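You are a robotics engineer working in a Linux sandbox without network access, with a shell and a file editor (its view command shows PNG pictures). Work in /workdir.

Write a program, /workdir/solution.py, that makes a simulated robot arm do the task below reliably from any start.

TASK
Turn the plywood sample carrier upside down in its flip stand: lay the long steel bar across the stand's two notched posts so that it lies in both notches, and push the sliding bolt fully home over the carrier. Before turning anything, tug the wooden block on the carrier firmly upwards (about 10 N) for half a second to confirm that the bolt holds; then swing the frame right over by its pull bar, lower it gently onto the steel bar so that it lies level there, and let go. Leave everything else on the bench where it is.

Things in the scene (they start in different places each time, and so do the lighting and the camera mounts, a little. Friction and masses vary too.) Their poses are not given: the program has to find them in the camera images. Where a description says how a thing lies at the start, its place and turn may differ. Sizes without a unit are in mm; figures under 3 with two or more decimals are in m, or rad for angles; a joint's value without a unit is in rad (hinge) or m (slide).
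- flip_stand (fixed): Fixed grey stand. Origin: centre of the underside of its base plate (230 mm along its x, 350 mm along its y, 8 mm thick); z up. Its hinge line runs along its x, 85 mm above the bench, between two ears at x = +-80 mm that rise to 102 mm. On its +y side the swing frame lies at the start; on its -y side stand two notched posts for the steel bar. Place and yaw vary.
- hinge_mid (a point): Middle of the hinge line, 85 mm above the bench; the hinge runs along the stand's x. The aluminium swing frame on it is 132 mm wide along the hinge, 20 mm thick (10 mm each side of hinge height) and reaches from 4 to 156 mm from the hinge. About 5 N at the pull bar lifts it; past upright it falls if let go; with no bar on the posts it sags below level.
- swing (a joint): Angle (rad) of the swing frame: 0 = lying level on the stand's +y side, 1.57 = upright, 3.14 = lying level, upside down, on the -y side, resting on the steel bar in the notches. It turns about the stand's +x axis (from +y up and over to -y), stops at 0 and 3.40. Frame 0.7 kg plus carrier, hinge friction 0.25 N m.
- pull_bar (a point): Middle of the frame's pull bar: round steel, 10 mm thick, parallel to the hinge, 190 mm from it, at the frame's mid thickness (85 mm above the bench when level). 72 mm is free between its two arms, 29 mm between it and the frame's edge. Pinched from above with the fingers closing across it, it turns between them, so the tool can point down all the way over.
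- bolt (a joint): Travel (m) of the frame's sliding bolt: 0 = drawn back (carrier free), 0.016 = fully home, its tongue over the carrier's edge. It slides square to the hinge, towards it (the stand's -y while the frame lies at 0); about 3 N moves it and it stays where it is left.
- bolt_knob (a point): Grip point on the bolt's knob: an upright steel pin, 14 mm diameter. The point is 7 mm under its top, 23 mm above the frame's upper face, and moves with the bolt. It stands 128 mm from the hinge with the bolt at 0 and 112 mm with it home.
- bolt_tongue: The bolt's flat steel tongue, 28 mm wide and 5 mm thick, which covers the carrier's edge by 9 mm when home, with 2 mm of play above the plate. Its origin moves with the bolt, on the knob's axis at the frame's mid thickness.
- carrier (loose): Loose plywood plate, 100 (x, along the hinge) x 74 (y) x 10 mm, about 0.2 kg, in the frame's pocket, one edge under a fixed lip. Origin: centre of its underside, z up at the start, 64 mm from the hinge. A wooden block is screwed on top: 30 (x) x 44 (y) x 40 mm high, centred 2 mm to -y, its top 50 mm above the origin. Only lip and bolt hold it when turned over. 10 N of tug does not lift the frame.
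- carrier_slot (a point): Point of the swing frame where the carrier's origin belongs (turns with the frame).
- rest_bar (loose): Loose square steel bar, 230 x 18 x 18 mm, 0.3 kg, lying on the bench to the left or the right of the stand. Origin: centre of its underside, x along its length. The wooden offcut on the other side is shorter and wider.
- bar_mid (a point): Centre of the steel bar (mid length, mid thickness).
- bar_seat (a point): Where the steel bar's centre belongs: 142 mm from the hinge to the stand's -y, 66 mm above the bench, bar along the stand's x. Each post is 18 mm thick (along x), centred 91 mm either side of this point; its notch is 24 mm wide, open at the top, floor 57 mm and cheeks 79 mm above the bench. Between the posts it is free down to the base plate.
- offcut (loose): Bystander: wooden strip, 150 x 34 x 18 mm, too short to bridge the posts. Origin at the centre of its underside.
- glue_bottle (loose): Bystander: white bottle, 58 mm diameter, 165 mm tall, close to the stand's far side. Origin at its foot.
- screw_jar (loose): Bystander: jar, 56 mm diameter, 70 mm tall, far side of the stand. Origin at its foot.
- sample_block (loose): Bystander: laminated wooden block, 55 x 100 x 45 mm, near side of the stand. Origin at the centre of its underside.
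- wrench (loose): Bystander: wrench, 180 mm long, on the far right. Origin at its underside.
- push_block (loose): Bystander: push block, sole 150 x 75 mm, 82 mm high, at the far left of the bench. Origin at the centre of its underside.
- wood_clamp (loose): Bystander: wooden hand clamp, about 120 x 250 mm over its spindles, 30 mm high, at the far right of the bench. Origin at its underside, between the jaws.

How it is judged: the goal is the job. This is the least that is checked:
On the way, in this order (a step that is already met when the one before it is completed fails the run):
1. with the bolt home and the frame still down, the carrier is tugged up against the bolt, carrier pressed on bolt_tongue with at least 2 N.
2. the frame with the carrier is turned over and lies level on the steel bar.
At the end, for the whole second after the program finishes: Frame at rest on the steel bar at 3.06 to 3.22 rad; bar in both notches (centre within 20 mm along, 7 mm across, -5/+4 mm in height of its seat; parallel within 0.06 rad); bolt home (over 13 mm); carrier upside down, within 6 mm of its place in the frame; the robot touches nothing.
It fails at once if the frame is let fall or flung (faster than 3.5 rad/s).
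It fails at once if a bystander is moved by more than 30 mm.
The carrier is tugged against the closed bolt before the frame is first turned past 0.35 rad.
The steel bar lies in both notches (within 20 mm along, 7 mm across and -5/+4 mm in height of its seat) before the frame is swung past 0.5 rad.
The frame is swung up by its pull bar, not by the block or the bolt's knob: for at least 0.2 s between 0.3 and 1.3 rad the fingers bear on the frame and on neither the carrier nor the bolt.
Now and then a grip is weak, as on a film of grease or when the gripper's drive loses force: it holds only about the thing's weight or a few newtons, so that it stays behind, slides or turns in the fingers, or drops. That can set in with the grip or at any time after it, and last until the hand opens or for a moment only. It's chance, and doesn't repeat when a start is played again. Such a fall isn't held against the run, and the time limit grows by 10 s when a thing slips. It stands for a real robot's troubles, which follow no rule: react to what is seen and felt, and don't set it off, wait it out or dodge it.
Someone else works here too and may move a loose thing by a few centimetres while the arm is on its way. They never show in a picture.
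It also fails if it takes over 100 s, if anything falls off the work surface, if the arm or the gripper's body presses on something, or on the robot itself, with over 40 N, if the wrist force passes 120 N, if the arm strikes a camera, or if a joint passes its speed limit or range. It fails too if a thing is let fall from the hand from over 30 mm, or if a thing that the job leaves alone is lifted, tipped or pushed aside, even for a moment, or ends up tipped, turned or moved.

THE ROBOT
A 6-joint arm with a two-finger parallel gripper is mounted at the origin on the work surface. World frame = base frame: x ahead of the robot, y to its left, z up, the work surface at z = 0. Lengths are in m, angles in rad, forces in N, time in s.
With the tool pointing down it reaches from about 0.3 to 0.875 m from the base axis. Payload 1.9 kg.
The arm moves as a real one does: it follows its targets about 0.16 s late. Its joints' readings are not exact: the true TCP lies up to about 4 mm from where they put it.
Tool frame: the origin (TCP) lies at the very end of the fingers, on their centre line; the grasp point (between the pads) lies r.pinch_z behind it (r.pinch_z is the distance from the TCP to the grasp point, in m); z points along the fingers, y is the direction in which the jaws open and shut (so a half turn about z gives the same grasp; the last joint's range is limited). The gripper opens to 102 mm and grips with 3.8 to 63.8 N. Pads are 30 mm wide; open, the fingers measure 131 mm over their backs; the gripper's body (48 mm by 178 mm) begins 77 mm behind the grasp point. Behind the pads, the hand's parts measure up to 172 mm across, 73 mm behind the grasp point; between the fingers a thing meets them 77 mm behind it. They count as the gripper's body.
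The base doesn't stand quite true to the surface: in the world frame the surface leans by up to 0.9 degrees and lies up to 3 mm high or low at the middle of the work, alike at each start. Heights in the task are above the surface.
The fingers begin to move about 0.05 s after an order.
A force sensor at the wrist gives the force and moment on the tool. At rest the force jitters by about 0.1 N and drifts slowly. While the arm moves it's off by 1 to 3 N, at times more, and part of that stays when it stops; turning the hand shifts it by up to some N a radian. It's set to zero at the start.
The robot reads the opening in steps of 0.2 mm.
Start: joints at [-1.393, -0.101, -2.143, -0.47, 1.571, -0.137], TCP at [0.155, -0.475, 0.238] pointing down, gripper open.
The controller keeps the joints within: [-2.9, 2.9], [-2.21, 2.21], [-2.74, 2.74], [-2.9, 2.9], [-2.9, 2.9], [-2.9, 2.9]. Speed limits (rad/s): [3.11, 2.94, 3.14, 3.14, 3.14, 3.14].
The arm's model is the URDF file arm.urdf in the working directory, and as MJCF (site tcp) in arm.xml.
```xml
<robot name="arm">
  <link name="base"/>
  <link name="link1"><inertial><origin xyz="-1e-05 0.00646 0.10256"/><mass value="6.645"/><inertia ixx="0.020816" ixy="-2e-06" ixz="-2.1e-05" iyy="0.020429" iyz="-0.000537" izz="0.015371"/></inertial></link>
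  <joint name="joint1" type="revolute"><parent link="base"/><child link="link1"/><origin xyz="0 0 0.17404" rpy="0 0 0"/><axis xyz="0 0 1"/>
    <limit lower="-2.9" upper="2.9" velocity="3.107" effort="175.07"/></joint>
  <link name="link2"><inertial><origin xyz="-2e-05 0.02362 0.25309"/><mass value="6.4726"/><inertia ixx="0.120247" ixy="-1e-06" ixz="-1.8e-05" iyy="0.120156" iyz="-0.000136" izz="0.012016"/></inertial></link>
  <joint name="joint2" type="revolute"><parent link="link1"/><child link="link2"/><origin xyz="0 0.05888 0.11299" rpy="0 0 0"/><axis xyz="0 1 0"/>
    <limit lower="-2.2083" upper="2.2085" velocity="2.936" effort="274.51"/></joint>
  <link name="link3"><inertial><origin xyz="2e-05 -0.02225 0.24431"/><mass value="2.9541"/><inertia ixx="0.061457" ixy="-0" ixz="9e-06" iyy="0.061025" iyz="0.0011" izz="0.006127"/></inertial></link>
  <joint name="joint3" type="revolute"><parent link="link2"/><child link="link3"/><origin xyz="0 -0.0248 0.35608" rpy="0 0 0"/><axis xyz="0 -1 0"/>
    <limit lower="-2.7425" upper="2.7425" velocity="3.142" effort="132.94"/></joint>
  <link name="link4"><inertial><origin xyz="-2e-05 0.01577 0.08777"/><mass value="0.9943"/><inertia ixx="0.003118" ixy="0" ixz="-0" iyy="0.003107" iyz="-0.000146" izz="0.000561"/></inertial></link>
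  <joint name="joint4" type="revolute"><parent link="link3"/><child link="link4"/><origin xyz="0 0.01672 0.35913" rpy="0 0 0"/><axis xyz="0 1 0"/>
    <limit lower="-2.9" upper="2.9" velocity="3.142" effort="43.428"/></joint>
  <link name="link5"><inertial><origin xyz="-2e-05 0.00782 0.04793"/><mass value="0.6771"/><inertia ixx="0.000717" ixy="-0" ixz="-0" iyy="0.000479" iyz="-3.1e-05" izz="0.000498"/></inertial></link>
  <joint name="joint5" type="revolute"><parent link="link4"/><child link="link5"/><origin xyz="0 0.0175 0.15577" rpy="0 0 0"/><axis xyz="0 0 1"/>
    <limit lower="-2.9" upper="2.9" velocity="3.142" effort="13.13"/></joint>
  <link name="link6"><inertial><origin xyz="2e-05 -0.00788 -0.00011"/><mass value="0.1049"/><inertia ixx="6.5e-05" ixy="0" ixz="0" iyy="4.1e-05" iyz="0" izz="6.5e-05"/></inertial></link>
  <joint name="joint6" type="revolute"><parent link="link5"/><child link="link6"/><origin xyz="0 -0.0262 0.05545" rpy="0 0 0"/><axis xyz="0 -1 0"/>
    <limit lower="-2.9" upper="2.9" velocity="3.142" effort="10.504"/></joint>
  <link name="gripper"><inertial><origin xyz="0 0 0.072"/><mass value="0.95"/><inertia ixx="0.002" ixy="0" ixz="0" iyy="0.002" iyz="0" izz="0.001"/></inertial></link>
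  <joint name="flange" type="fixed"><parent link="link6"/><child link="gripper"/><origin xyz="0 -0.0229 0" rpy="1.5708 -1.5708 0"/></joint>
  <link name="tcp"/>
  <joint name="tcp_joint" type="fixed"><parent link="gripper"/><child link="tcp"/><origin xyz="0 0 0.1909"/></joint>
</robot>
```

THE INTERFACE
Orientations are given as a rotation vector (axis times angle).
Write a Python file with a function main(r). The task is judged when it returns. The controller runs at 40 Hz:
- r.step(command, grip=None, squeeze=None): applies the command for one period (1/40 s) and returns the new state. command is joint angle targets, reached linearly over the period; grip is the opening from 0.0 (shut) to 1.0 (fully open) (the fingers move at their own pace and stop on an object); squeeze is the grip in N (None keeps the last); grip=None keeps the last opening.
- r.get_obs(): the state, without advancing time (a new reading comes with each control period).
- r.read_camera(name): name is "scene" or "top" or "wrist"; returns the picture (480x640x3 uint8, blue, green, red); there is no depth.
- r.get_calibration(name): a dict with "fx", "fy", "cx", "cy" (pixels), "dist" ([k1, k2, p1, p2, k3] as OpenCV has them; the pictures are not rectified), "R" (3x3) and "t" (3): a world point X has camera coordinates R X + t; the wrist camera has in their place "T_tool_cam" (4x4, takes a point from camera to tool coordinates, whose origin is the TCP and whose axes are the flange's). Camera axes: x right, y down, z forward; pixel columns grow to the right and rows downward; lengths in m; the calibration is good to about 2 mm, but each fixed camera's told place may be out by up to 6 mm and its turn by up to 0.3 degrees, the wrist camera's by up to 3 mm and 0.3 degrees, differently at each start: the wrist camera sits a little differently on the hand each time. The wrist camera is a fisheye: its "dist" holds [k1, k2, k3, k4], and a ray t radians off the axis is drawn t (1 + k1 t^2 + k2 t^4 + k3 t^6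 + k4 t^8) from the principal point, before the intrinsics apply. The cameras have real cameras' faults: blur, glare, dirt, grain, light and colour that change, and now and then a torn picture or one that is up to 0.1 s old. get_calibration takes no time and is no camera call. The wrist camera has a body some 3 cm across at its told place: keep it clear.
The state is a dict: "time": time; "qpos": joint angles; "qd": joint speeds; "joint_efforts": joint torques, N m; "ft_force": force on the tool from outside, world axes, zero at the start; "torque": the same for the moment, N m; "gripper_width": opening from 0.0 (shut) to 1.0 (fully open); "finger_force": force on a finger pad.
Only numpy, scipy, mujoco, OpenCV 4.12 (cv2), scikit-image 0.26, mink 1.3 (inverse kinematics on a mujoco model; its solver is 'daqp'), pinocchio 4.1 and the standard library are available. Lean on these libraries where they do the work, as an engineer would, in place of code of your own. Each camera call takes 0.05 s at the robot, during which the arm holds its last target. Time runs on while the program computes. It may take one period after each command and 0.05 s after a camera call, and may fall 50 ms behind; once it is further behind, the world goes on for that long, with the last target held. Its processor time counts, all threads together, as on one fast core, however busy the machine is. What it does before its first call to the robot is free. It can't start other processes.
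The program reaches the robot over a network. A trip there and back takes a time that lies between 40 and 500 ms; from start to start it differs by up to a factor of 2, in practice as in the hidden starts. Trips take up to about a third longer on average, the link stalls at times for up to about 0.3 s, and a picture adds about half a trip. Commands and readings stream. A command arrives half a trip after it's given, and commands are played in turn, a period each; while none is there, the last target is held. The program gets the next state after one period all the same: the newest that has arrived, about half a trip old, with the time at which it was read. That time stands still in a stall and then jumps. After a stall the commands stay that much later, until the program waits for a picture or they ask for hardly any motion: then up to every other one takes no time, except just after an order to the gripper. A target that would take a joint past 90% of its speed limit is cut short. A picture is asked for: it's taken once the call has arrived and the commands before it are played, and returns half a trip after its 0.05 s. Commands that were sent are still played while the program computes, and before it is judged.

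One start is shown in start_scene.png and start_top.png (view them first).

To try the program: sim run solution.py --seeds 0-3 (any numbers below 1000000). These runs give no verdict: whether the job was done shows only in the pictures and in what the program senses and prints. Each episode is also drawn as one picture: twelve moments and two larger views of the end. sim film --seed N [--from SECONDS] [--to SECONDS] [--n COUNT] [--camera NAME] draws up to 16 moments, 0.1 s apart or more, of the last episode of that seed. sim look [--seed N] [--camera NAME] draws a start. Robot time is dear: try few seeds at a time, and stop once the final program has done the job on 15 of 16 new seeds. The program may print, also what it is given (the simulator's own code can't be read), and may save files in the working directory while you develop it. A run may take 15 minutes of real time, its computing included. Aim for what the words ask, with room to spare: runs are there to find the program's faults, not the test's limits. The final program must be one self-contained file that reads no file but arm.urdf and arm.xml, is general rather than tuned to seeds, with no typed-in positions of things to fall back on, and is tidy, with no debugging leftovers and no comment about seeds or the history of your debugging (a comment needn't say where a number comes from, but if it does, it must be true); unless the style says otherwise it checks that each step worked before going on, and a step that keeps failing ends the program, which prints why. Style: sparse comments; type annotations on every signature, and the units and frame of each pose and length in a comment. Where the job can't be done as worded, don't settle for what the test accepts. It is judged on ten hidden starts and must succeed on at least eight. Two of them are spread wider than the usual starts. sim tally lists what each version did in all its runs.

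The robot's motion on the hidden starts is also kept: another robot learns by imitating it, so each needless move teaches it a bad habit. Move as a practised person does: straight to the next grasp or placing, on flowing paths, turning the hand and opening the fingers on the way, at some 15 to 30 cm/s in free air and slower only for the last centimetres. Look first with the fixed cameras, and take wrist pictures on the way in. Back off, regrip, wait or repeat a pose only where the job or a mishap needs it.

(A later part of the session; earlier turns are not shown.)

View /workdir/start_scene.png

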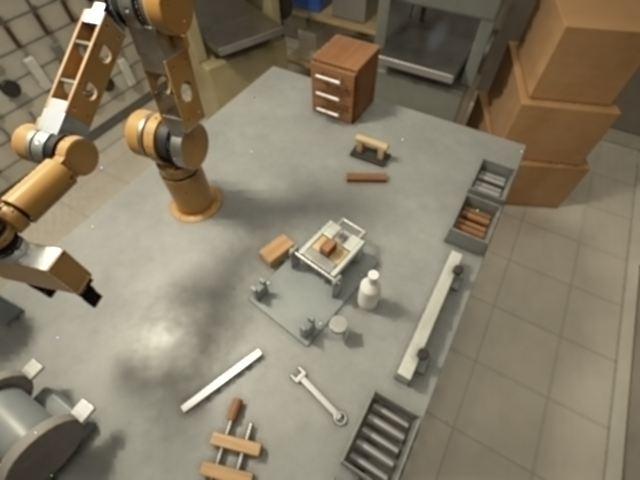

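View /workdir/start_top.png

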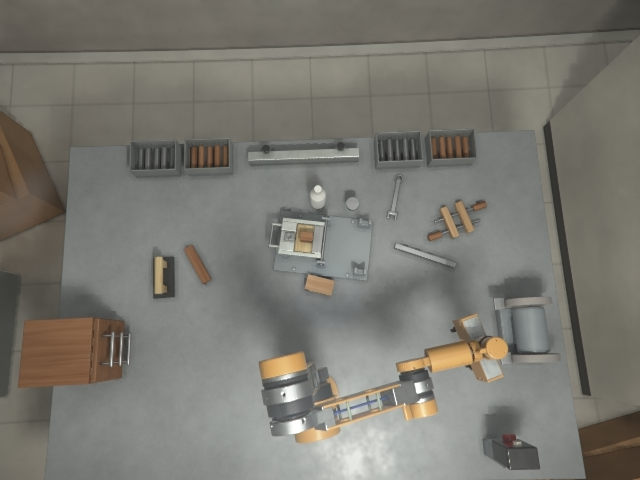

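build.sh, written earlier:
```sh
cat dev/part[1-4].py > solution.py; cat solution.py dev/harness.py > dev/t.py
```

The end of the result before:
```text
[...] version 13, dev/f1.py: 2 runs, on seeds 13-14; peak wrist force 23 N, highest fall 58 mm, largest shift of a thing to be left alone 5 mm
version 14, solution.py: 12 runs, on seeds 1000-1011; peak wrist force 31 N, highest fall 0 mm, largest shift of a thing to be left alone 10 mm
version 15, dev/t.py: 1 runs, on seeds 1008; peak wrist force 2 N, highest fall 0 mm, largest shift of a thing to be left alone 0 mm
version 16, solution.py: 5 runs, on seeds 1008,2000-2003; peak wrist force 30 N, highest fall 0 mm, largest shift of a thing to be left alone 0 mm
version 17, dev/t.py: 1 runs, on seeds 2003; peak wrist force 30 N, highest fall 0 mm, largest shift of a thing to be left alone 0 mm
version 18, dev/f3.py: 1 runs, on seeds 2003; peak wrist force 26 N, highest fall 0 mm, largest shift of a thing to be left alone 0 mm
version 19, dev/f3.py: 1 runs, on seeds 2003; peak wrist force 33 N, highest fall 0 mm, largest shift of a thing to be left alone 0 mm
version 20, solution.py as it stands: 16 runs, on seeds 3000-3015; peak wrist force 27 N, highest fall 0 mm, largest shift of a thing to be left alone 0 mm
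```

```bash
cd /workdir && sim tally --help 2>&1 | head -20; sim film --help 2>&1 | head -20; ls -lt . | head -40; ls -lt dev | head -50; ls -t pics | head -60; ls data | head -30; ls looks | head
```

```bash
cd /workdir && grep -l "1004" /tmp/bash_jobs.$UID/*/stdout 2>/dev/null | xargs ls -lt | head
```

```text
usage: sim tally [-h] [program]

positional arguments:
  program

options:
  -h, --help  show this help message and exit
usage: sim film [-h] [--seed SEED] [--from START] [--to STOP] [--n N]
                [--camera CAMERA]

options:
  -h, --help       show this help message and exit
  --seed SEED
  --from START
  --to STOP
  --n N
  --camera CAMERA
total 708
drwxr-xr-x 2 agent agent   4096 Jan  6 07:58 pics
drwxr-xr-x 2 agent agent   4096 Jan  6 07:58 data
-rw-r--r-- 1 agent agent  60457 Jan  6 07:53 solution.py
drwxr-xr-x 2 agent agent   4096 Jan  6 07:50 dev
drwxr-xr-x 2 agent agent  12288 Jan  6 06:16 looks
-rw-r--r-- 1 agent agent   3054 Jan  1  1970 arm.urdf
-rw-r--r-- 1 agent agent   2091 Jan  1  1970 arm.xml
-rw-r--r-- 1 agent agent 336774 Jan  1  1970 start_scene.png
-rw-r--r-- 1 agent agent 290215 Jan  1  1970 start_top.png
total 432
-rw-r--r-- 1 agent agent 63053 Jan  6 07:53 f3.py
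-rw-r--r-- 1 agent agent 62751 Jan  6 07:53 t.py
-rw-r--r-- 1 agent agent   544 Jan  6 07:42 tc2.py
-rw-r--r-- 1 agent agent   661 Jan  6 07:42 t8.py
-rw-r--r-- 1 agent agent   751 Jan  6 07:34 bench4.py
-rw-r--r-- 1 agent agent   839 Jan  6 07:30 bench3.py
-rw-r--r-- 1 agent agent 61725 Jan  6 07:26 f1.py
-rw-r--r-- 1 agent agent  2294 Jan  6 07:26 harness.py
-rw-r--r-- 1 agent agent  1325 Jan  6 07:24 bench2.py
-rw-r--r-- 1 agent agent  1302 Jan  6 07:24 bench.py
-rw-r--r-- 1 agent agent   774 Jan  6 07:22 t14.py
-rw-r--r-- 1 agent agent 59662 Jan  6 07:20 f2.py
-rw-r--r-- 1 agent agent   970 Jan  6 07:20 tcontact.py
-rw-r--r-- 1 agent agent   648 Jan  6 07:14 tsettle.py
-rw-r--r-- 1 agent agent   761 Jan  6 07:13 tfall.py
-rw-r--r-- 1 agent agent   744 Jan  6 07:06 fault.py
-rw-r--r-- 1 agent agent   316 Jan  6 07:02 tend.py
-rw-r--r-- 1 agent agent  1523 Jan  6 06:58 tbar.py
-rw-r--r-- 1 agent agent    42 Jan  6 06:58 build.sh
-rw-r--r-- 1 agent agent   260 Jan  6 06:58 ed.py
-rw-r--r-- 1 agent agent   548 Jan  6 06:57 simtug.py
-rw-r--r-- 1 agent agent  1174 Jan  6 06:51 intr.py
-rw-r--r-- 1 agent agent   350 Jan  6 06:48 servo.py
-rw-r--r-- 1 agent agent  1019 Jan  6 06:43 show.py
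-rw-r--r-- 1 agent agent 34651 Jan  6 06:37 t1.py
-rw-r--r-- 1 agent agent 20168 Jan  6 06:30 vis.py
-rw-r--r-- 1 agent agent  1363 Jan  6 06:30 tcoarse.py
-rw-r--r-- 1 agent agent  1177 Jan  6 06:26 align.py
-rw-r--r-- 1 agent agent   976 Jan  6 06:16 fing2.py
-rw-r--r-- 1 agent agent   375 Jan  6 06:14 fing.py
-rw-r--r-- 1 agent agent  2771 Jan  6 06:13 fitmodel.py
-rw-r--r-- 1 agent agent   491 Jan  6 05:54 ortho.py
-rw-r--r-- 1 agent agent   619 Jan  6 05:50 v1.py
-rw-r--r-- 1 agent agent  1970 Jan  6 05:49 probe1.py
-rw-r--r-- 1 agent agent   620 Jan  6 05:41 bp.py
-rw-r--r-- 1 agent agent   351 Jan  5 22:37 mont.py
-rw-r--r-- 1 agent agent   361 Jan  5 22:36 probe0.py
b.png
a.png
c0.png
film_61_3015.png
film_61_3014.png
film_61_3013.png
film_61_3012.png
film_57_3011.png
film_57_3010.png
film_57_3009.png
film_57_3008.png
film_53_3007.png
film_53_3006.png
film_53_3005.png
film_53_3004.png
film_49_3003.png
film_49_3002.png
film_49_3001.png
film_49_3000.png
film_45_2003.png
film_44_2003.png
film_43_2003.png
film_42_2003.png
film_42_2002.png
film_42_2001.png
film_42_2000.png
film_38_1008.png
film_37_1008.png
film_36_1011.png
film_36_1010.png
film_36_1009.png
film_36_1008.png
film_32_1007.png
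film_32_1006.png
film_32_1005.png
film_32_1004.png
part_0_1003.png
film_28_1003.png
film_28_1002.png
film_28_1001.png
film_28_1000.png
film_24_14.png
film_24_13.png
film_22_9.png
film_21_14.png
film_20_56.png
film_19_50.png
film_18_19.png
film_18_18.png
film_16_12.png
film_16_11.png
film_14_8.png
film_13_6.png
film_12_7.png
film_11_6.png
film_10_67.png
film_9_4.png
film_9_3.png
film_7_55.png
film_6_3.png
p0_1799188603455.pkl
p1.pkl
r_217471526.pkl
r_217474430.pkl
r_218456042.pkl
r_218500986.pkl
r_218574849.pkl
r_218984299.pkl
r_218985454.pkl
r_219024937.pkl
r_219233547.pkl
r_219283507.pkl
r_219399933.pkl
r_219463587.pkl
r_219845532.pkl
r_219847712.pkl
r_219883472.pkl
r_219896208.pkl
r_219936774.pkl
r_219972019.pkl
r_220109525.pkl
r_220149171.pkl
r_220481799.pkl
r_220485465.pkl
r_221195789.pkl
r_221723726.pkl
r_221873384.pkl
r_222029957.pkl
tt_3000.png
tt_3001.png
al_scene_0.png
al_scene_1.png
al_scene_10.png
al_scene_11.png
al_scene_12.png
al_scene_13.png
al_scene_14.png
al_scene_15.png
al_scene_16.png
al_scene_17.png
```

```text
total 708
drwxr-xr-x 2 agent agent   4096 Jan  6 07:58 pics
drwxr-xr-x 2 agent agent   4096 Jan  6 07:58 data
-rw-r--r-- 1 agent agent  60457 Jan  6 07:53 solution.py
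drwxr-xr-x 2 agent agent   4096 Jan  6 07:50 dev
drwxr-xr-x 2 agent agent  12288 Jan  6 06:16 looks
-rw-r--r-- 1 agent agent   3054 Jan  1  1970 arm.urdf
-rw-r--r-- 1 agent agent   2091 Jan  1  1970 arm.xml
-rw-r--r-- 1 agent agent 336774 Jan  1  1970 start_scene.png
-rw-r--r-- 1 agent agent 290215 Jan  1  1970 start_top.png
```

```bash
cd /workdir && ls -l --time-style=full-iso data | awk '{print $7,$9}' | sort | tail -90; ls -l --time-style=full-iso pics | awk '{print $7,$9}' | sort | tail -70; cat dev/harness.py dev/build.sh; sim tally solution.py; ls /tmp/bash_jobs.$UID | wc -l
```

View /workdir/pics/film_36_1008.png

View /workdir/pics/film_32_1004.png

```bash
cd /workdir && sed -n 640,1200p solution.py
```

```text
 
05:49:57.505401682 p1.pkl
06:37:51.557522905 r_217471526.pkl
06:37:54.461523028 r_217474430.pkl
06:54:16.065564430 r_218456042.pkl
06:55:01.033566327 r_218500986.pkl
06:56:14.905569442 r_218574849.pkl
07:03:04.325586711 r_218984299.pkl
07:03:05.481586760 r_218985454.pkl
07:03:44.961588425 r_219024937.pkl
07:07:13.565597224 r_219233547.pkl
07:08:03.533599331 r_219283507.pkl
07:09:59.977604243 r_219399933.pkl
07:11:03.617606927 r_219463587.pkl
07:17:25.553623036 r_219845532.pkl
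07:17:27.737623128 r_219847712.pkl
07:18:03.493624636 r_219883472.pkl
07:18:16.241625174 r_219896208.pkl
07:18:56.801626885 r_219936774.pkl
07:19:32.045628371 r_219972019.pkl
07:21:49.569634172 r_220109525.pkl
07:22:29.197635843 r_220149171.pkl
07:28:01.845649874 r_220481799.pkl
07:28:05.513650029 r_220485465.pkl
07:39:55.809679988 r_221195789.pkl
07:48:43.753702256 r_221723726.pkl
07:51:13.417708568 r_221873384.pkl
07:53:50.001715173 r_222029957.pkl
07:58:20.323944241 tt_3000.png
07:58:21.077296370 tt_3001.png
07:58:21.865166413 tt_3002.png
07:58:22.643413390 tt_3003.png
07:58:23.487533294 tt_3004.png
07:58:24.358155846 tt_3005.png
07:58:25.198622357 tt_3006.png
07:58:26.037873908 tt_3007.png
07:58:26.884148583 tt_3008.png
07:58:27.641181135 tt_3009.png
07:58:28.431072840 tt_3010.png
07:58:29.211808498 tt_3011.png
07:58:29.962660805 tt_3012.png
07:58:30.755203192 tt_3013.png
07:58:31.497151903 tt_3014.png
07:58:32.292966862 tt_3015.png
22:36:43.460305297 p0_1799188603455.pkl
05:50:01.045401832 w1.png
06:31:46.409507504 c1.png
06:37:57.412654028 film_4_0.png
06:37:57.527595641 film_4_1.png
06:55:04.241685203 film_6_2.png
06:55:04.244787885 film_6_3.png
06:56:18.264933249 film_7_55.png
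07:03:08.423306717 film_9_3.png
07:03:08.473763863 film_9_4.png
07:03:47.713962219 film_10_67.png
07:07:16.183661858 film_11_6.png
07:08:06.186035433 film_12_7.png
07:10:03.096646644 film_13_6.png
07:11:06.494850800 film_14_8.png
07:17:30.534676786 film_16_11.png
07:17:30.538428649 film_16_12.png
07:18:19.328528076 film_18_18.png
07:18:19.337178323 film_18_19.png
07:18:59.625746429 film_19_50.png
07:19:34.792372992 film_20_56.png
07:21:52.635497135 film_21_14.png
07:22:32.241824334 film_22_9.png
07:28:08.549108229 film_24_13.png
07:28:08.552566282 film_24_14.png
07:36:07.265637334 film_28_1000.png
07:36:07.269574307 film_28_1001.png
07:36:07.272949429 film_28_1002.png
07:36:07.335647844 film_28_1003.png
07:37:11.968770853 part_0_1003.png
07:38:20.446918413 film_32_1004.png
07:38:20.450796425 film_32_1005.png
07:38:20.493675968 film_32_1006.png
07:38:20.498657900 film_32_1007.png
07:39:16.201514411 film_36_1008.png
07:39:16.345678323 film_36_1009.png
07:39:16.350887528 film_36_1010.png
07:39:16.354542361 film_36_1011.png
07:39:58.661887721 film_37_1008.png
07:45:55.781582843 film_38_1008.png
07:47:30.604264575 film_42_2000.png
07:47:30.638385590 film_42_2001.png
07:47:30.641436102 film_42_2002.png
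07:47:30.644068834 film_42_2003.png
07:48:46.613886592 film_43_2003.png
07:51:15.847619492 film_44_2003.png
07:53:52.475947721 film_45_2003.png
07:55:35.304021329 film_49_3000.png
07:55:35.307363952 film_49_3001.png
07:55:35.309719614 film_49_3002.png
07:55:35.314975487 film_49_3003.png
07:56:25.013191924 film_53_3004.png
07:56:25.016372036 film_53_3005.png
07:56:25.075509109 film_53_3006.png
07:56:25.078652161 film_53_3007.png
07:57:10.892178849 film_57_3008.png
07:57:10.894866741 film_57_3009.png
07:57:10.897970214 film_57_3010.png
07:57:10.900781426 film_57_3011.png
07:57:49.770785708 film_61_3012.png
07:57:49.798507427 film_61_3013.png
07:57:49.802203410 film_61_3014.png
07:57:49.842915309 film_61_3015.png
07:58:33.779355045 c0.png
07:58:34.941727191 a.png
07:58:35.009727194 b.png
22:36:38.276369635 look_1.png
22:36:38.897500249 look_2.png
22:36:39.614570512 look_3.png
22:37:55.192308322 m_top.png
22:37:55.428308332 m_scene.png


# ---- dev harness
import pickle, time
_main = main
FAULT = None
class Rec:
    def __init__(s, r): s.r = r; s.log = []; s.pics = []; s.marks = []; s.job = None; s.phase = None; s.n0 = 0; s.count = {}
    def get_obs(s): return s.r.get_obs()
    def get_calibration(s, n): return s.r.get_calibration(n)
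    def step(s, q, grip=None, squeeze=None):
        if FAULT: grip, squeeze = FAULT(s, grip, squeeze)
        o = s.r.step(q, grip, squeeze); s.log.append((q, grip, squeeze, o)); return o
    def read_camera(s, n):
        im = s.r.read_camera(n); s.pics.append((n, im, s.r.get_calibration(n), s.r.get_obs(), len(s.log))); return im
def main(r):
    np.set_printoptions(precision=1, suppress=True, linewidth=200)
    r = Rec(r); G = globals(); notes = []
    def wrap(name):
        f = getattr(Job, name)
        def g(self, *a):
            r.job = self; r.marks.append((name, len(r.log), self.stand)); i0 = len(r.log)
            if name != 'sight_stand': r.phase = name; r.n0 = i0; r.count[name] = r.count.get(name, 0) + 1
            out = f(self, *a)
            F = np.array([l[3]['ft_force'] - self.arm.tare[:3] for l in r.log[i0:]] or [np.zeros(3)])
            ex = ' pull ' + str(-F[-36::4, 2]) if name == 'tug' else ''
            if name == 'pick_bar': ex = ' shift %.3f lean %.2f' % (a[1].shift, a[1].lean)
            o = out[0] if isinstance(out, list) else out
            if isinstance(o, View): o = None
            if isinstance(o, float): o = round(o, 3)
            if isinstance(o, np.ndarray) and o.ndim == 2: o = np.r_[o[:3, 3] * 1e3, np.degrees(yaw_of(o)), np.degrees(o[2, 0])]
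            print('%.1f %s -> %s tip%s |F|%.0f%s %s' % (self.arm.state['time'], name, o, self.tip() * 1e3, np.linalg.norm(F, axis=1).max(), ex, ' '.join(notes))); notes.clear()
            return out
        setattr(Job, name, g)
    for n in 'survey approach_bar pick_bar carry_bar recover_bar sight_stand push_bolt tug swing sight_swing'.split(): wrap(n)
    for n in ('best_fit', 'fit_camera_mount', 'measure_swing'):
        def g(*a, f=G[n]):
            out = f(*a); notes.append('%.2f' % out[0]); return out
        G[n] = g
    try: _main(r)
    finally:
        f = 'data/r_%d.pkl' % (time.time() * 1000 % 1e9); pickle.dump((r.log, r.pics, r.marks), open(f, 'wb')); print(f)
cat solution.py dev/harness.py > dev/t.py
versions 1-8: 13 runs
version 9, dev/f2.py: 1 runs, on seeds 8; peak wrist force 22 N, highest fall 136 mm, largest shift of a thing to be left alone 0 mm
version 10, dev/t.py: 6 runs, on seeds 11-12,18-19,50,56; peak wrist force 24 N, highest fall 0 mm, largest shift of a thing to be left alone 0 mm
version 11, dev/f1.py: 1 runs, on seeds 14; peak wrist force 24 N, highest fall 0 mm, largest shift of a thing to be left alone 0 mm
version 12, dev/f2.py: 1 runs, on seeds 9; peak wrist force 23 N, highest fall 3 mm, largest shift of a thing to be left alone 0 mm
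version 13, dev/f1.py: 2 runs, on seeds 13-14; peak wrist force 23 N, highest fall 58 mm, largest shift of a thing to be left alone 5 mm
version 14, solution.py: 12 runs, on seeds 1000-1011; peak wrist force 31 N, highest fall 0 mm, largest shift of a thing to be left alone 10 mm
version 15, dev/t.py: 1 runs, on seeds 1008; peak wrist force 2 N, highest fall 0 mm, largest shift of a thing to be left alone 0 mm
version 16, solution.py: 5 runs, on seeds 1008,2000-2003; peak wrist force 30 N, highest fall 0 mm, largest shift of a thing to be left alone 0 mm
version 17, dev/t.py: 1 runs, on seeds 2003; peak wrist force 30 N, highest fall 0 mm, largest shift of a thing to be left alone 0 mm
version 18, dev/f3.py: 1 runs, on seeds 2003; peak wrist force 26 N, highest fall 0 mm, largest shift of a thing to be left alone 0 mm
version 19, dev/f3.py: 1 runs, on seeds 2003; peak wrist force 33 N, highest fall 0 mm, largest shift of a thing to be left alone 0 mm
version 20, solution.py as it stands: 16 runs, on seeds 3000-3015; peak wrist force 27 N, highest fall 0 mm, largest shift of a thing to be left alone 0 mm
1
```

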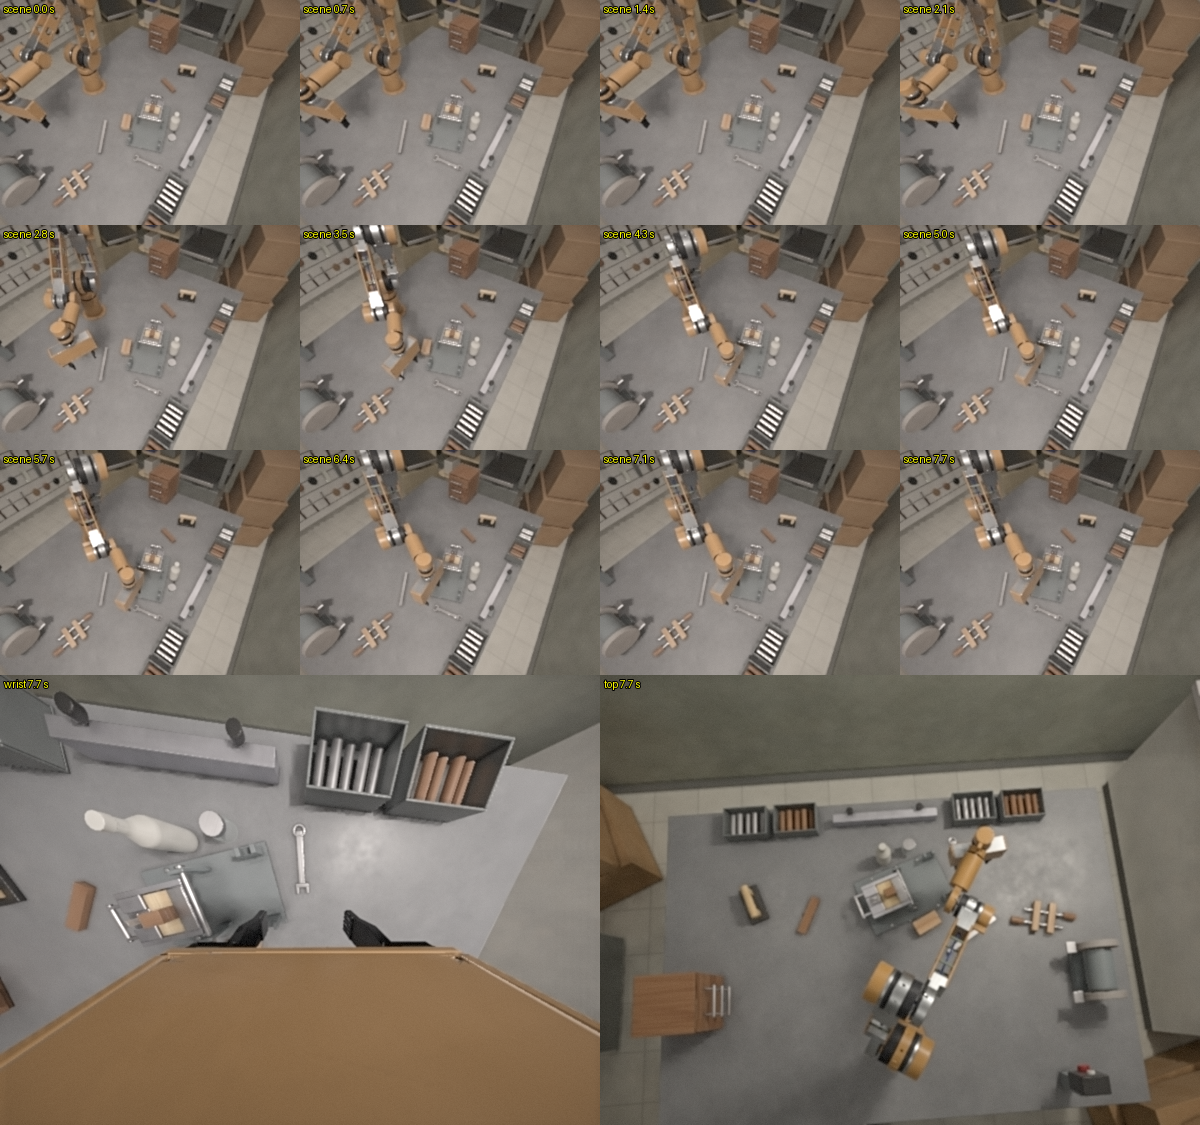

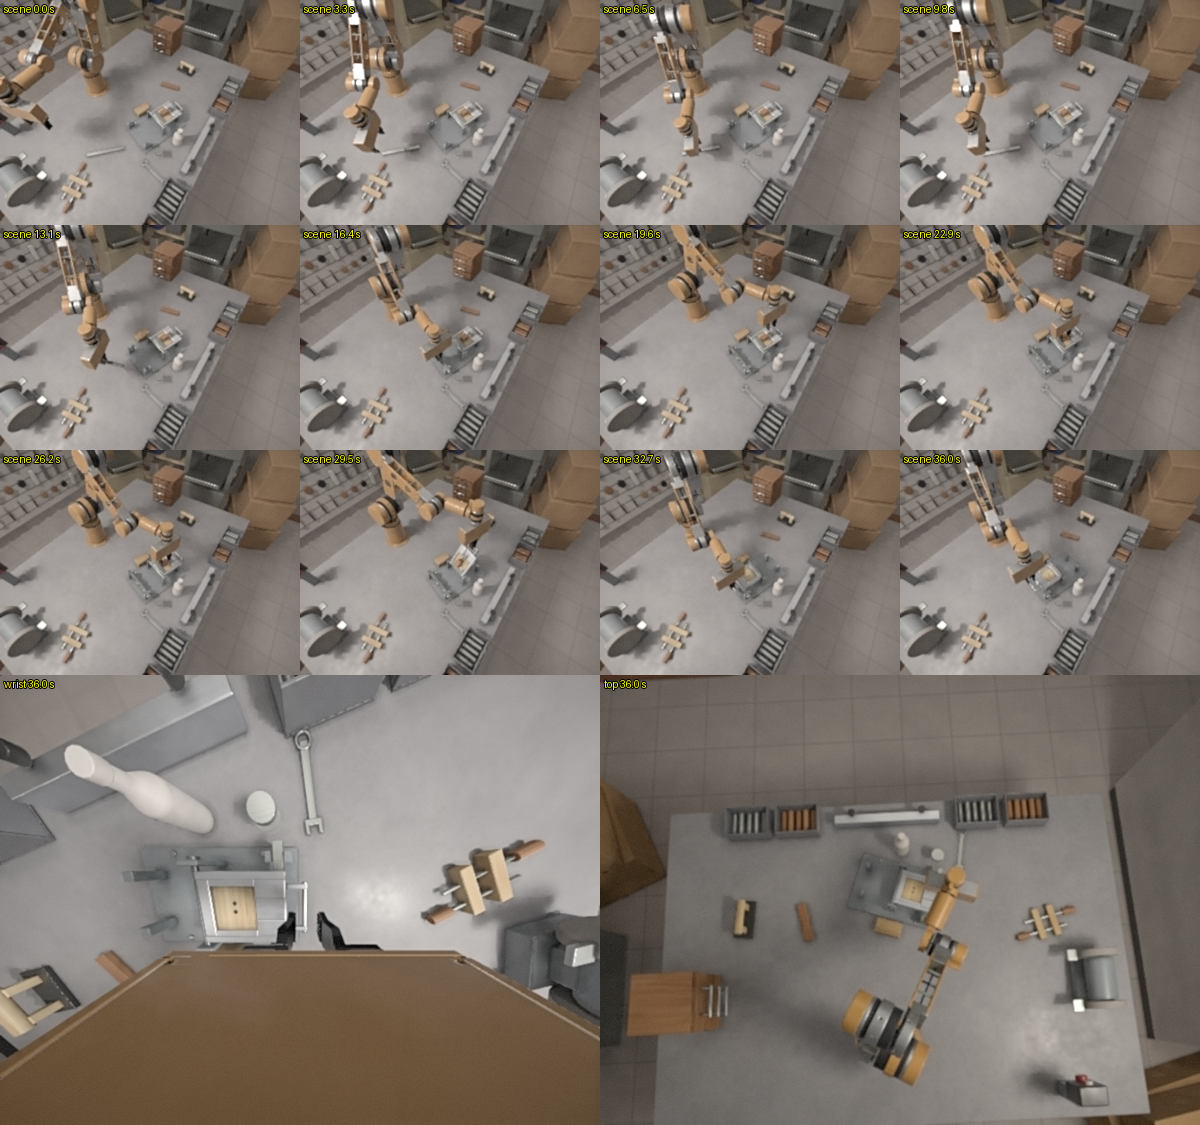

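```text
        """Command a tool pose (m, world frame) for one period."""
        self.configuration.update(self.joints)
        self.task.set_target(mink.SE3.from_matrix(target))
        for _ in range(3):
            self.configuration.integrate_inplace(mink.solve_ik(self.configuration, [self.task], 1.0, "daqp", 1e-8), 1.0)
        if abs(self.configuration.q - self.joints).max() > JOINT_SPEED * PERIOD:
            raise StepFailed("the arm cannot follow the path")
        self.joints, self.target = self.configuration.q.copy(), target
        last = self.state["time"]
        self.state = self.robot.step(self.joints, **self.orders)
        self.orders = {}
        self.fresh = self.state["time"] > last
        if self.fresh:
            self.wrenches.append(np.r_[self.state["ft_force"], self.state["torque"]])

    def follow(self, path: Array, facing: Array | None = None, opening: float | None = None,
               clear: float = -np.inf, done: float = 0.8, until: Callable[[], bool] | None = None) -> bool:
        """Run along a timed path (m, world frame); True if `until` stopped it.

        Once above the height `clear` (m, world frame), the fingers go to `opening` (m)
        and the tool turns to lie as in the pose `facing` (world frame), by the share `done` of the time.
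        """
        start = self.target[:3, :3]
        rotvec = np.zeros(3) if facing is None else Rotation.from_matrix(facing[:3, :3] @ start.T).as_rotvec()
        begin = min(np.argmax(path[:, 2] > clear) / len(path), 0.75 * done)
        needed = int(np.linalg.norm(rotvec) / TURN_RATE / (done - begin) / PERIOD)
        if needed > len(path):
            ticks = np.linspace(0, len(path) - 1, needed)
            path = np.column_stack([np.interp(ticks, np.arange(len(path)), axis) for axis in path.T])
        for index, point in enumerate(path):
            share = np.clip(((index + 1) / len(path) - begin) / (done - begin), 0, 1)
            if share > 0:
                self.order(opening)
                opening = None
            target = pose(point, rotvec * share**2 * (3 - 2 * share))
            target[:3, :3] = target[:3, :3] @ start
            self.send(target)
            if until and until():
                return True
        return False

    def path(self, legs: list[Leg], blend: float = 0.08) -> Array:
        """Timed path (m, world frame) from the present target along the legs, corners rounded over `blend` m."""
        return rounded(self.target[:3, 3], legs, blend)

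    def catch_up(self, periods: int) -> None:
        """Hold the target while the arm, which runs late, arrives."""
        for _ in range(periods):
            self.send(self.target)

    def grip(self, size: float, squeeze: float) -> bool:
        """Close the fingers, zeroing the load just before they touch; True if they stop `size` m apart."""
        self.catch_up(5)
        self.order(0.0, squeeze)
        self.zero()
        widths: deque[float] = deque(maxlen=3)
        wide, deadline = self.opening(), self.state["time"] + 2
        while self.state["time"] < deadline:
            self.send(self.target)
            if not self.fresh:
                continue
            widths.append(self.opening())
            if widths[-1] > wide - 0.002:
                self.zero()
            elif len(widths) == 3 and np.ptp(widths) < 0.0004:
                break
        return abs(self.opening() - size) < 0.003

    def release(self, opening: float) -> None:
        """Stop pressing, and open the fingers to `opening` m."""
        start, rest = self.target, self.tool()[:3, 3]
        self.order(opening)
        for share in (0.25, 0.5, 0.75, 1.0):
            self.send(pose((rest - start[:3, 3]) * share) @ start)

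    def look_from(self, name: str) -> View:
        """A fixed camera's picture."""
        calibration = self.robot.get_calibration(name)
        to_camera = pose(calibration["t"], Rotation.from_matrix(calibration["R"]).as_rotvec())
        return View(self.robot.read_camera(name), calibration, np.linalg.inv(to_camera))

    def look(self) -> View:
        """The wrist camera's picture, taken once the arm has come to rest."""
        for periods in (9, 4, 4, 4):
            self.catch_up(periods)
            asked = self.state["time"]
            picture = self.robot.read_camera("wrist")
            self.state = self.robot.get_obs()
            tool = self.tool()
            if self.state["time"] > asked and np.linalg.norm((self.tool(0.1) - tool)[:3, 3]) < 0.0012:
                break
        self.wrenches.extend([np.r_[self.state["ft_force"], self.state["torque"]]] * 3)
        hand = [solid.placed(tool) for solid in hand_shape(self.opening())]
        return View(picture, self.robot.get_calibration("wrist"), tool @ self.mount, hand)

    def calibrate_camera(self) -> None:
        """Find how the wrist camera really sits on the hand."""
        calibration = self.robot.get_calibration("wrist")
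        for _ in range(TRIES):
            score, mount = fit_camera_mount(self.robot.read_camera("wrist"), calibration, self.opening())
            if score > 0.65:
                self.mount = mount
                return
        raise StepFailed("the wrist camera does not show the fingers")


# ---------------------------------------------------------------- the job

# Lengths in m, tool frame.
BAR_OPENING = 0.042
KNOB_OPENING = 0.038
BLOCK_OPENING = 0.056
PULL_OPENING = 0.028
SENSOR_TO_PLATE = 0.243  # from the force sensor to the carrier's plate while the block is held
# Heights of the TCP in m, world frame.
OVER_BOTTLE = 0.205
OVER_STAND = 0.150
OVER_BENCH = 0.108

TUG = 10.0  # N
LIGHT_SQUEEZE = 7.0  # N; the pads slip before the stiff arm can press hard on what it sets down


def clearance(grasp: Array, stand: Array) -> float:
    """Gap (m) between the open hand at the tool pose `grasp` and the stand (poses in m, world frame)."""
    points = np.vstack([solid.edges(np.array([1.0, 0, 1]), 0.008)[0] for solid in STAND + BOLT])
    points = transform(np.linalg.inv(grasp) @ stand, points)
    return min((abs(points - solid.frame[:3, 3]) - solid.half).max(1).min() for solid in hand_shape(BAR_OPENING))


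@dataclass
class BarGrasp:
    """How the hand takes the bar."""

    shift: float = 0.0  # m along the bar's x
    lean: float = 0.0  # rad about the bar's x

    def height(self) -> float:
        """The TCP's height, m, bar frame; a leaning hand stays higher, to keep its lower finger off the bench."""
        return 0.006 + 0.02 * abs(self.lean)

    def tool(self, bar: Array) -> Array:
        """Tool pose for a pose of the bar (both m, world frame)."""
        return bar @ pose((self.shift, 0, self.height()), (self.lean, 0, 0)) @ DOWN


def choose_grasp(bar: Array, stand: Array) -> BarGrasp:
    """The plainest grasp that keeps the hand off the stand (poses in m, world frame)."""
    grasps = [BarGrasp(shift, lean) for shift in np.linspace(-0.054, 0.054, 7) for lean in np.linspace(-0.2, 0.2, 5)]
    grasps.sort(key=lambda grasp: abs(grasp.shift) + 0.2 * abs(grasp.lean))
    for wanted in (0.008, 0.004, 0.0):
        for grasp in grasps:
            if clearance(grasp.tool(bar), stand) > wanted:
                return grasp
    raise StepFailed("the steel bar lies where the hand cannot get at it")


class Job:
    """The task's steps, each checked and retried."""

    def __init__(self, robot: Any) -> None:
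        self.arm = Arm(robot)
        self.stand = np.eye(4)  # pose, m, world frame; set by `survey` and refined by the wrist pictures
        self.first_views: list[View] = []

    def at(self, x: float, y: float, z: float) -> Array:
        """A point (m) taken from the stand frame to the world frame."""
        return transform(self.stand, np.array([x, y, z]))

    def tip(self) -> Array:
        """Measured TCP, m, stand frame."""
        return transform(np.linalg.inv(self.stand), self.arm.tool()[:3, 3])

    def load(self) -> Array:
        """Force (N) and moment (N m) on the tool, stand frame."""
        return (self.arm.load().reshape(2, 3) @ self.stand[:3, :3]).ravel()

    def upright(self) -> Array:
        """A tool pose (world frame) that points down, with the jaws square to the hinge."""
        return levelled(self.stand) @ DOWN

    def side_of(self, point: Array) -> float:
        """The y (m, stand frame) of a point (m, world frame)."""
        return float(transform(np.linalg.inv(self.stand), point)[1])

    def run(self) -> None:
        self.arm.calibrate_camera()
        self.lay_bar()
        self.secure_carrier()
        self.turn_frame()

    def survey(self) -> list[Array]:
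        """Find the stand with the fixed cameras; returns the likely poses of the bar (m, world frame)."""
        for _ in range(TRIES):
            views = [self.arm.look_from(name) for name in FIXED_CAMERAS]
            stand = find_stand(views)
            if stand is not None and (bars := find_bars(views, stand)):
                self.stand, self.first_views = stand, views
                return bars
        raise StepFailed("the fixed cameras do not show the stand and the steel bar")

    def sight_stand(self, held: Sequence[Solid] = ()) -> View:
        """Refine the stand's pose with the wrist camera; `held` (tool frame) hides part of it."""
        for _ in range(TRIES):
            view = self.arm.look()
            view.blockers += [solid.placed(self.arm.target) for solid in held]
            stand = measure_stand(view, self.stand)
            if stand is not None:
                self.stand = stand
                return view
        raise StepFailed("the wrist camera does not show the stand")

    # The steel bar

    def lay_bar(self) -> None:
        """Lay the bar in the notches and go on to the bolt, from where the camera confirms it."""
        bar, speed = self.approach_bar(), SLOW
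        for _ in range(TRIES):
            grasp = choose_grasp(bar, self.stand)
            lost = self.carry_bar(grasp) if self.pick_bar(bar, grasp, speed) else grasp.tool(bar)
            if lost is None:
                view = self.approach_bolt()
                if shows_bar_on_posts(view, self.stand):
                    return
                lost = pose(self.at(0, SEAT_Y, NOTCH_FLOOR_Z))
            print("The steel bar is neither in the hand nor known to be seated: looking for it.")
            bar, speed = self.recover_bar(lost), 2 * CREEP
            if self.is_seated(bar):
                self.approach_bolt()
                return
        raise StepFailed("the steel bar could not be brought to the notches")

    def handy(self, bar: Array) -> Array:
        """The bar's pose (m, world frame) without roll, and the way round that needs the least turning."""
        now, goal = yaw_of(self.arm.target), yaw_of(self.stand)
        flips = min((-1, 0, 1), key=lambda n: abs(yaw_of(bar) + n * np.pi - np.array([now, goal])) @ (0.5, 1))
        slope = -np.arcsin(bar[2, 0]) * (-1 if flips else 1)
        return pose(bar[:3, 3], (0, 0, yaw_of(bar) + flips * np.pi)) @ pose(rotvec=(0, slope, 0))

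    def hover(self, bar: Array) -> View:
        """Go over the bar (pose in m, world frame), to where the wrist camera sees both its ends, and look."""
        start, goal = self.arm.target[:3, 3], transform(bar, np.array([-0.055, 0, OVER_BENCH]))
        legs = [(goal, FAST)]
        sides = self.side_of(start), self.side_of(goal)
        if min(sides) < 0.2 and max(sides) > -0.1:
            legs.insert(0, (np.r_[goal[:2], OVER_BOTTLE], FAST))
            middle = (start + goal)[:2] / 2
            middle *= max(1, 0.42 / np.linalg.norm(middle))  # bows away from the robot's own base
            legs.insert(0, (np.r_[middle, OVER_BOTTLE + 0.015], FAST))
        self.arm.follow(self.arm.path(legs, 0.25), bar @ DOWN, JAW_SPAN)
        return self.arm.look()

    def sight_bar(self, guess: Array) -> Array | None:
        """Go over a rough pose of the bar on the bench; returns its pose as seen from there (m, world frame)."""
        guess = self.handy(guess)
        view = self.hover(guess)
        for tries_left in (2, 1, 0):
            rough = measure_bar(view, guess)
            if rough is not None and (bar := range_bar(view, rough)) is not None:
                if clearance(BarGrasp().tool(bar), self.stand) < 0.03:
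                    self.note_stand(view)
                return bar
            if rough is not None:
                guess = rough
            if tries_left:
                view = self.arm.look() if rough is None else self.hover(guess)
        return None

    def approach_bar(self) -> Array:
        """Find the bar and bring the hand over it; returns the bar's pose (m, world frame)."""
        for _ in range(2):
            for guess in self.survey()[:2]:
                bar = self.sight_bar(guess)
                if bar is not None:
                    return bar
                self.arm.follow(self.arm.path([(np.r_[self.arm.target[:2, 3], OVER_BOTTLE], FAST)]))
        raise StepFailed("the wrist camera does not show the steel bar")

    def note_stand(self, view: View) -> None:
        """Refine the stand's pose if the wrist picture happens to show it."""
        stand = measure_stand(view, self.stand)
        if stand is not None:
            self.stand = stand

    def pick_bar(self, bar: Array, grasp: BarGrasp, speed: float) -> bool:
        """Close the fingers on the bar (pose in m, world frame), taking the last 10 mm at `speed` (m/s)."""
        arm, tool = self.arm, grasp.tool(bar)
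        arm.zero()
        legs = [(transform(tool, np.array([0, 0, z])), pace) for z, pace in ((-0.065, FAST), (-0.01, NEAR), (0, speed))]
        if arm.follow(arm.path(legs), tool, BAR_OPENING, done=0.5, until=lambda: arm.load()[2] > 8):
            touch = arm.tool()[:3, 3]
            arm.follow(arm.path([(touch + (0, 0, 0.003), NEAR)]))
            if touch[2] > tool[2, 3] + 0.005:
                return False
        return arm.grip(BAR_SIDE, 25 + 500 * abs(grasp.shift))

    def carry_bar(self, grasp: BarGrasp) -> Array | None:
        """Lay the held bar in the notches, or return the tool pose (m, world frame) at which it was lost."""
        arm = self.arm
        start, last_held = arm.target[:3, 3], arm.target
        rest = NOTCH_FLOOR_Z + grasp.height()  # TCP, m, stand frame

        def lost() -> bool:
            nonlocal last_held
            if abs(arm.opening() - BAR_SIDE) < 0.003:
                last_held = arm.tool()
            return arm.opening() < BAR_SIDE - 0.003

        def lost_or_stopped() -> bool:
            if arm.target[2, 3] < self.at(grasp.shift, SEAT_Y, rest + 0.010)[2]:
                arm.order(squeeze=LIGHT_SQUEEZE)
            return lost() or self.load()[2] > (3 if self.tip()[2] < rest + 0.007 else 7)

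        height = OVER_BOTTLE if self.side_of(start) > -0.2 else OVER_STAND
        # From a little short of the seat the camera sees the far post past the bar's end.
        above = self.at(grasp.shift - 0.045, SEAT_Y, CHEEK_TOP_Z + 0.06)
        legs = [(np.r_[start[:2], height], FAST), (above, FAST)]
        if height == OVER_BOTTLE:
            legs.insert(1, (np.r_[above[:2], height], FAST))
        for _ in range(TRIES):
            if arm.follow(arm.path(legs), self.upright(), clear=height - 0.06, until=lost):
                return last_held
            held = box((-118, 118), (-11, 11), (-1, 19)).placed(np.linalg.inv(BarGrasp(grasp.shift).tool(np.eye(4))))
            view = self.sight_stand([held])
            self.stand = centre_on_posts(view, self.stand)
            if lost():
                return last_held
            arm.zero()
            legs = [(self.at(grasp.shift, SEAT_Y, rest + rise), speed)
                    for rise, speed in ((0.046, NEAR), (0.03, NEAR), (0.003, GENTLE), (-0.011, CREEP))]
            stopped = arm.follow(arm.path(legs, 0.006), self.upright(), done=0.2, until=lost_or_stopped)
            if lost() or not stopped:
                return last_held
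            if self.tip()[2] < rest + 0.013:
                arm.release(KNOB_OPENING)
                return None
            print("The steel bar met the top of a post: aiming again.")
            arm.order(squeeze=30)
            legs = [(above, NEAR)]
        raise StepFailed("the steel bar does not go into the notches")

    def recover_bar(self, lost: Array) -> Array:
        """The bar's pose after it left the hand at the tool pose `lost` (both m, world frame)."""
        place = lost[:3, 3]
        self.arm.order(BAR_OPENING)
        if abs(self.side_of(place)) > 0.23:
            bar = self.sight_bar(pose((*place[:2], 0), (0, 0, yaw_of(lost))))
            if bar is not None:
                return bar
        return self.sight_fallen_bar(place)

    def sight_fallen_bar(self, place: Array) -> Array:
        """The pose of the bar, however it lies after a fall at a place (both m, world frame)."""
        arm = self.arm

        def look_over(spot: Array, yaw: float, aside: float) -> View:
            """Look down on a spot (m, world frame) with a heading (rad), from `aside` m to its left."""
            facing = pose((*spot[:2], OVER_BOTTLE), (0, 0, yaw))
            goal = transform(facing, np.array([-0.06, aside, 0]))
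            goal[:2] *= np.clip(1, *np.divide((0.3, 0.8), np.linalg.norm(goal[:2])))
            rise = [(np.r_[arm.target[:2, 3], OVER_BOTTLE], FAST)] if arm.target[2, 3] < OVER_BOTTLE - 0.02 else []
            arm.follow(arm.path([*rise, (goal, FAST)]), facing @ DOWN, JAW_SPAN, OVER_STAND)
            return arm.look()

        for attempt in range(2):
            views = [look_over(place, yaw_of(arm.target), 0.12 * attempt)]
            self.note_stand(views[0])
            for name, first in zip(FIXED_CAMERAS, self.first_views):
                # The stand ties each fixed camera's place to the wrist camera's.
                starts = [self.stand @ pose((x, y, 0)) for x in (-0.008, 0.008) for y in (-0.008, 0.008)]
                seen = best_fit([first], STAND, starts, (0.02, 0.02, *[LOCKED] * 4), 0.008)[1]
                first.camera = self.stand @ np.linalg.inv(seen) @ first.camera
                views.append(replace(arm.look_from(name), camera=first.camera, earlier=first))
            if guesses := find_fallen_bar(views, place):
                likeliest = self.handy(guesses[0])
                aside = transform(np.linalg.inv(likeliest), views[0].camera[:3, 3])[1]
                pair = [look_over(likeliest[:3, 3], yaw_of(likeliest), np.copysign(0.045, sign * aside))
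                        for sign in (1, -1)]
                if (bar := measure_fallen_bar(pair, guesses)) is not None:
                    return self.handy(bar)
        raise StepFailed("the steel bar slipped from the hand and is not to be found")

    def is_seated(self, bar: Array) -> bool:
        """Whether the bar (pose in m, world frame) lies in both notches."""
        local = np.linalg.inv(self.stand) @ bar
        offset = local[:3, 3] - (0, SEAT_Y, NOTCH_FLOOR_Z)
        return bool(np.all(abs(offset) < (0.012, 0.005, 0.006)) and np.all(abs(local[1:3, 0]) < 0.05))

    # The bolt and the tug

    def approach_bolt(self) -> View:
        arm = self.arm
        here = arm.target[:3, 3]
        legs = [(np.r_[here[:2], max(here[2], OVER_STAND + 0.01)], FAST), (self.at(-0.02, 0.122, 0.155), FAST)]
        arm.follow(arm.path(legs), self.upright(), KNOB_OPENING)
        return self.sight_stand()

    def secure_carrier(self) -> None:
        for _ in range(TRIES):
            if self.push_bolt() and self.bolt_holds():
                return
            print("The bolt is not home: pushing it again.")
        raise StepFailed("the bolt does not hold the carrier")

    def hop(self, y: float, z: float, opening: float) -> None:
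        """Go over the block and down to (0, y, z) (m, stand frame), setting the fingers `opening` m apart."""
        arm = self.arm
        here = transform(np.linalg.inv(self.stand), arm.target[:3, 3])
        top = max(BLOCK_TOP_Z + 0.019, z + 0.038)
        legs = [(self.at(*here[:2], top), FAST)] if here[2] < top - 0.005 else []
        legs += [(self.at(0, y, top), FAST), (self.at(0, y, z), NEAR)]
        arm.follow(arm.path(legs, 0.014), self.upright(), opening, self.at(*here[:2], top - 0.006)[2])

    def push_bolt(self) -> bool:
        """Push the bolt by its knob; True if it was felt to stop at its home."""
        arm, z = self.arm, KNOB_TOP_Z - 0.017
        # The open fingers straddle the knob's whole travel.
        self.hop(KNOB_HOME_Y + 0.010, z, KNOB_OPENING)
        home = arm.grip(KNOB_THICKNESS, 12)

        def is_home() -> bool:
            knob = self.tip()[1] + (arm.opening() - KNOB_THICKNESS) / 2
            return knob < KNOB_HOME_Y + 0.002 and self.load()[1] > 7

        if home:
            # The wrist gives sideways, so a target past the stop makes a firm but harmless push.
            path = arm.path([(self.at(0, KNOB_HOME_Y - 0.0045, z), GENTLE)])
            home = arm.follow(np.pad(path, ((0, 50), (0, 0)), "edge"), until=is_home)
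        arm.release(KNOB_THICKNESS + 0.010)
        return home

    def bolt_holds(self) -> bool:
        """Tug the block; True if the bolt's tongue takes its share of the pull."""
        arm, z = self.arm, BLOCK_TOP_Z - 0.019
        self.hop(BLOCK_Y, z, BLOCK_OPENING)
        for attempt in range(TRIES):
            bearing = self.tug() if arm.grip(BLOCK_LENGTH, min(25 + 20 * attempt, 60)) else None
            if bearing is not None:
                arm.follow(arm.path([(self.at(0, BLOCK_Y, z + 0.0005), SLOW)]), self.upright())
                arm.release(BLOCK_OPENING)
                return bearing > -0.010  # the lip lies at -0.023 m and beyond
            print(f"The tug reached only {-self.load()[2]:.1f} N: gripping the block again.")
            arm.release(BLOCK_OPENING)
            if attempt:
                # A second miss calls for a wholly new grip, and only above the knob is there room to open wide.
                arm.follow(arm.path([(self.at(0, BLOCK_Y, BLOCK_TOP_Z + 0.045), FAST)]), self.upright())
                arm.order(JAW_SPAN)
                arm.catch_up(16)
                arm.order(BLOCK_OPENING)
            arm.follow(arm.path([(self.at(0, BLOCK_Y, z), NEAR)]), self.upright())
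            arm.catch_up(5)
        raise StepFailed("the block keeps sliding out of the fingers")

    def tug(self) -> float | None:
        """Pull the held block up with about TUG for half a second; None if it gives.

        Returns where the carrier bears: m along the stand's y from the block's middle.
        """
        arm = self.arm
        start = self.tip()[2]
        # Take up the play, tipping the carrier a hair so that it meets the tongue before the fixed lip.
        raised = np.r_[arm.target[:2, 3], arm.tool()[2, 3] + 0.0023]
        arm.follow(arm.path([(raised, CREEP)]), arm.target @ pose(rotvec=(0.006, 0, 0)))
        taut, rise, aim, floor, since = arm.target, 0.0, 1.15 * TUG, 0.9 * TUG, arm.state["time"]
        deadline = since + 6
        while arm.state["time"] < deadline and self.tip()[2] < start + 0.006:
            pull = -self.load()[2]
            if pull < floor:
                since = arm.state["time"]
            elif arm.state["time"] - since > 0.5:
                _, side, up, moment, _, _ = self.load()
                return float((moment - SENSOR_TO_PLATE * side) / up)
            floor = (0.9 if pull < floor else 0.8) * TUG
            if pull > TUG / 2:
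                aim = min(aim + 0.7 * (TUG - pull) * PERIOD, 1.8 * TUG)
            # The joint servos integrate, so the target's lead over the tool sets how fast the pull grows.
            wanted = arm.tool()[2, 3] - taut[2, 3] + 0.00009 * (aim - pull)
            rise += 0.4 * (max(wanted, 0 if pull < TUG / 2 else -0.002) - rise)
            arm.send(pose((0, 0, rise)) @ taut)
        return None

    # The swing

    def turn_frame(self) -> None:
        arm, angle = self.arm, 0.0
        for attempt in range(TRIES):
            _, y, z = self.swing_arc(np.array([angle]))[0]
            self.hop(y, z, PULL_OPENING)
            landed = arm.grip(PULL_THICKNESS, 22 if attempt else 15) and self.swing(angle)
            if landed:
                arm.release(PULL_OPENING)
            here = arm.target[:3, 3]
            arm.follow(arm.path([(np.r_[here[:2], max(here[2] + 0.04, OVER_STAND)], FAST)]), opening=PULL_OPENING)
            if not landed:
                arm.order(JAW_SPAN)
            angle = self.sight_swing(landed)
            if abs(angle - np.pi) < 0.07:
                return
            if angle > np.pi:
                raise StepFailed("the frame sags below level: the steel bar is not under it")
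            print(f"The pull bar left the fingers and the frame stands at {angle:.2f} rad: gripping it again.")
        raise StepFailed("the frame could not be swung over")

    @staticmethod
    def swing_arc(angles: Array) -> Array:
        """The TCP (m, stand frame) while it holds the pull bar at these swing angles (rad)."""
        # The pull bar rolls a few mm towards the fingertips on the way up, and back on the way down.
        heights = HINGE_Z - 0.015 + (PULL_RADIUS + 0.004) * np.sin(angles)
        return np.c_[np.zeros_like(angles), PULL_RADIUS * np.cos(angles), heights]

    def swing(self, start: float) -> bool:
        """Swing the held frame over from an angle (rad); True if it came to rest near level."""
        arm = self.arm
        angles = np.linspace(start, np.pi + 0.06, 800)
        speeds = np.interp(angles, np.pi - np.array([0.42, 0.14, 0.025, 0.02]), (0.2, GENTLE, GENTLE, CREEP))
        level = self.swing_arc(np.array([np.pi]))[0]

        def lost_or_landed() -> bool:
            if np.linalg.norm(arm.target[:3, 3] - self.at(*level)) < 0.006:
                arm.order(squeeze=LIGHT_SQUEEZE)
            gap, left = arm.opening() - PULL_THICKNESS, np.linalg.norm(self.tip() - level)
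            if left > 0.07:
                return gap < -0.002
            return not -0.002 < gap < 0.006 or self.load()[2] > (1.5 if left < 0.012 else 12)

        stopped = arm.follow(timed(transform(self.stand, self.swing_arc(angles)), speeds), until=lost_or_landed)
        return stopped and bool(np.linalg.norm(self.tip() - level) < 0.035)

    def sight_swing(self, landed: bool) -> float:
        """The swing angle (rad) as the cameras show it."""
        for _ in range(TRIES):
            view = self.arm.look()
            score, angle = measure_swing(view, self.stand, [np.pi])
            if landed and score > 0.45:
                return angle
            views = [view, self.arm.look_from("scene")]
            angles = sorted(np.arange(0.9, 2.3, 0.04), key=lambda a: -agreement(views, swung(a), self.stand))
            # The frame can only rest on its stop, near upright, on the steel bar or sagging.
            score, angle = measure_swing(view, self.stand, [0, *angles[:3], np.pi, 3.4])
            if score > 0.45:
                return angle if angle > 0.3 else 0.0
        raise StepFailed("the cameras do not show how the frame lies")


def main(r: Any) -> None:
    cv2.setNumThreads(1)
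    try:
        Job(r).run()
    except StepFailed as reason:
        print(f"Stopped: {reason}.")
    else:
        print("Done: the frame lies upside down on the steel bar.")
```

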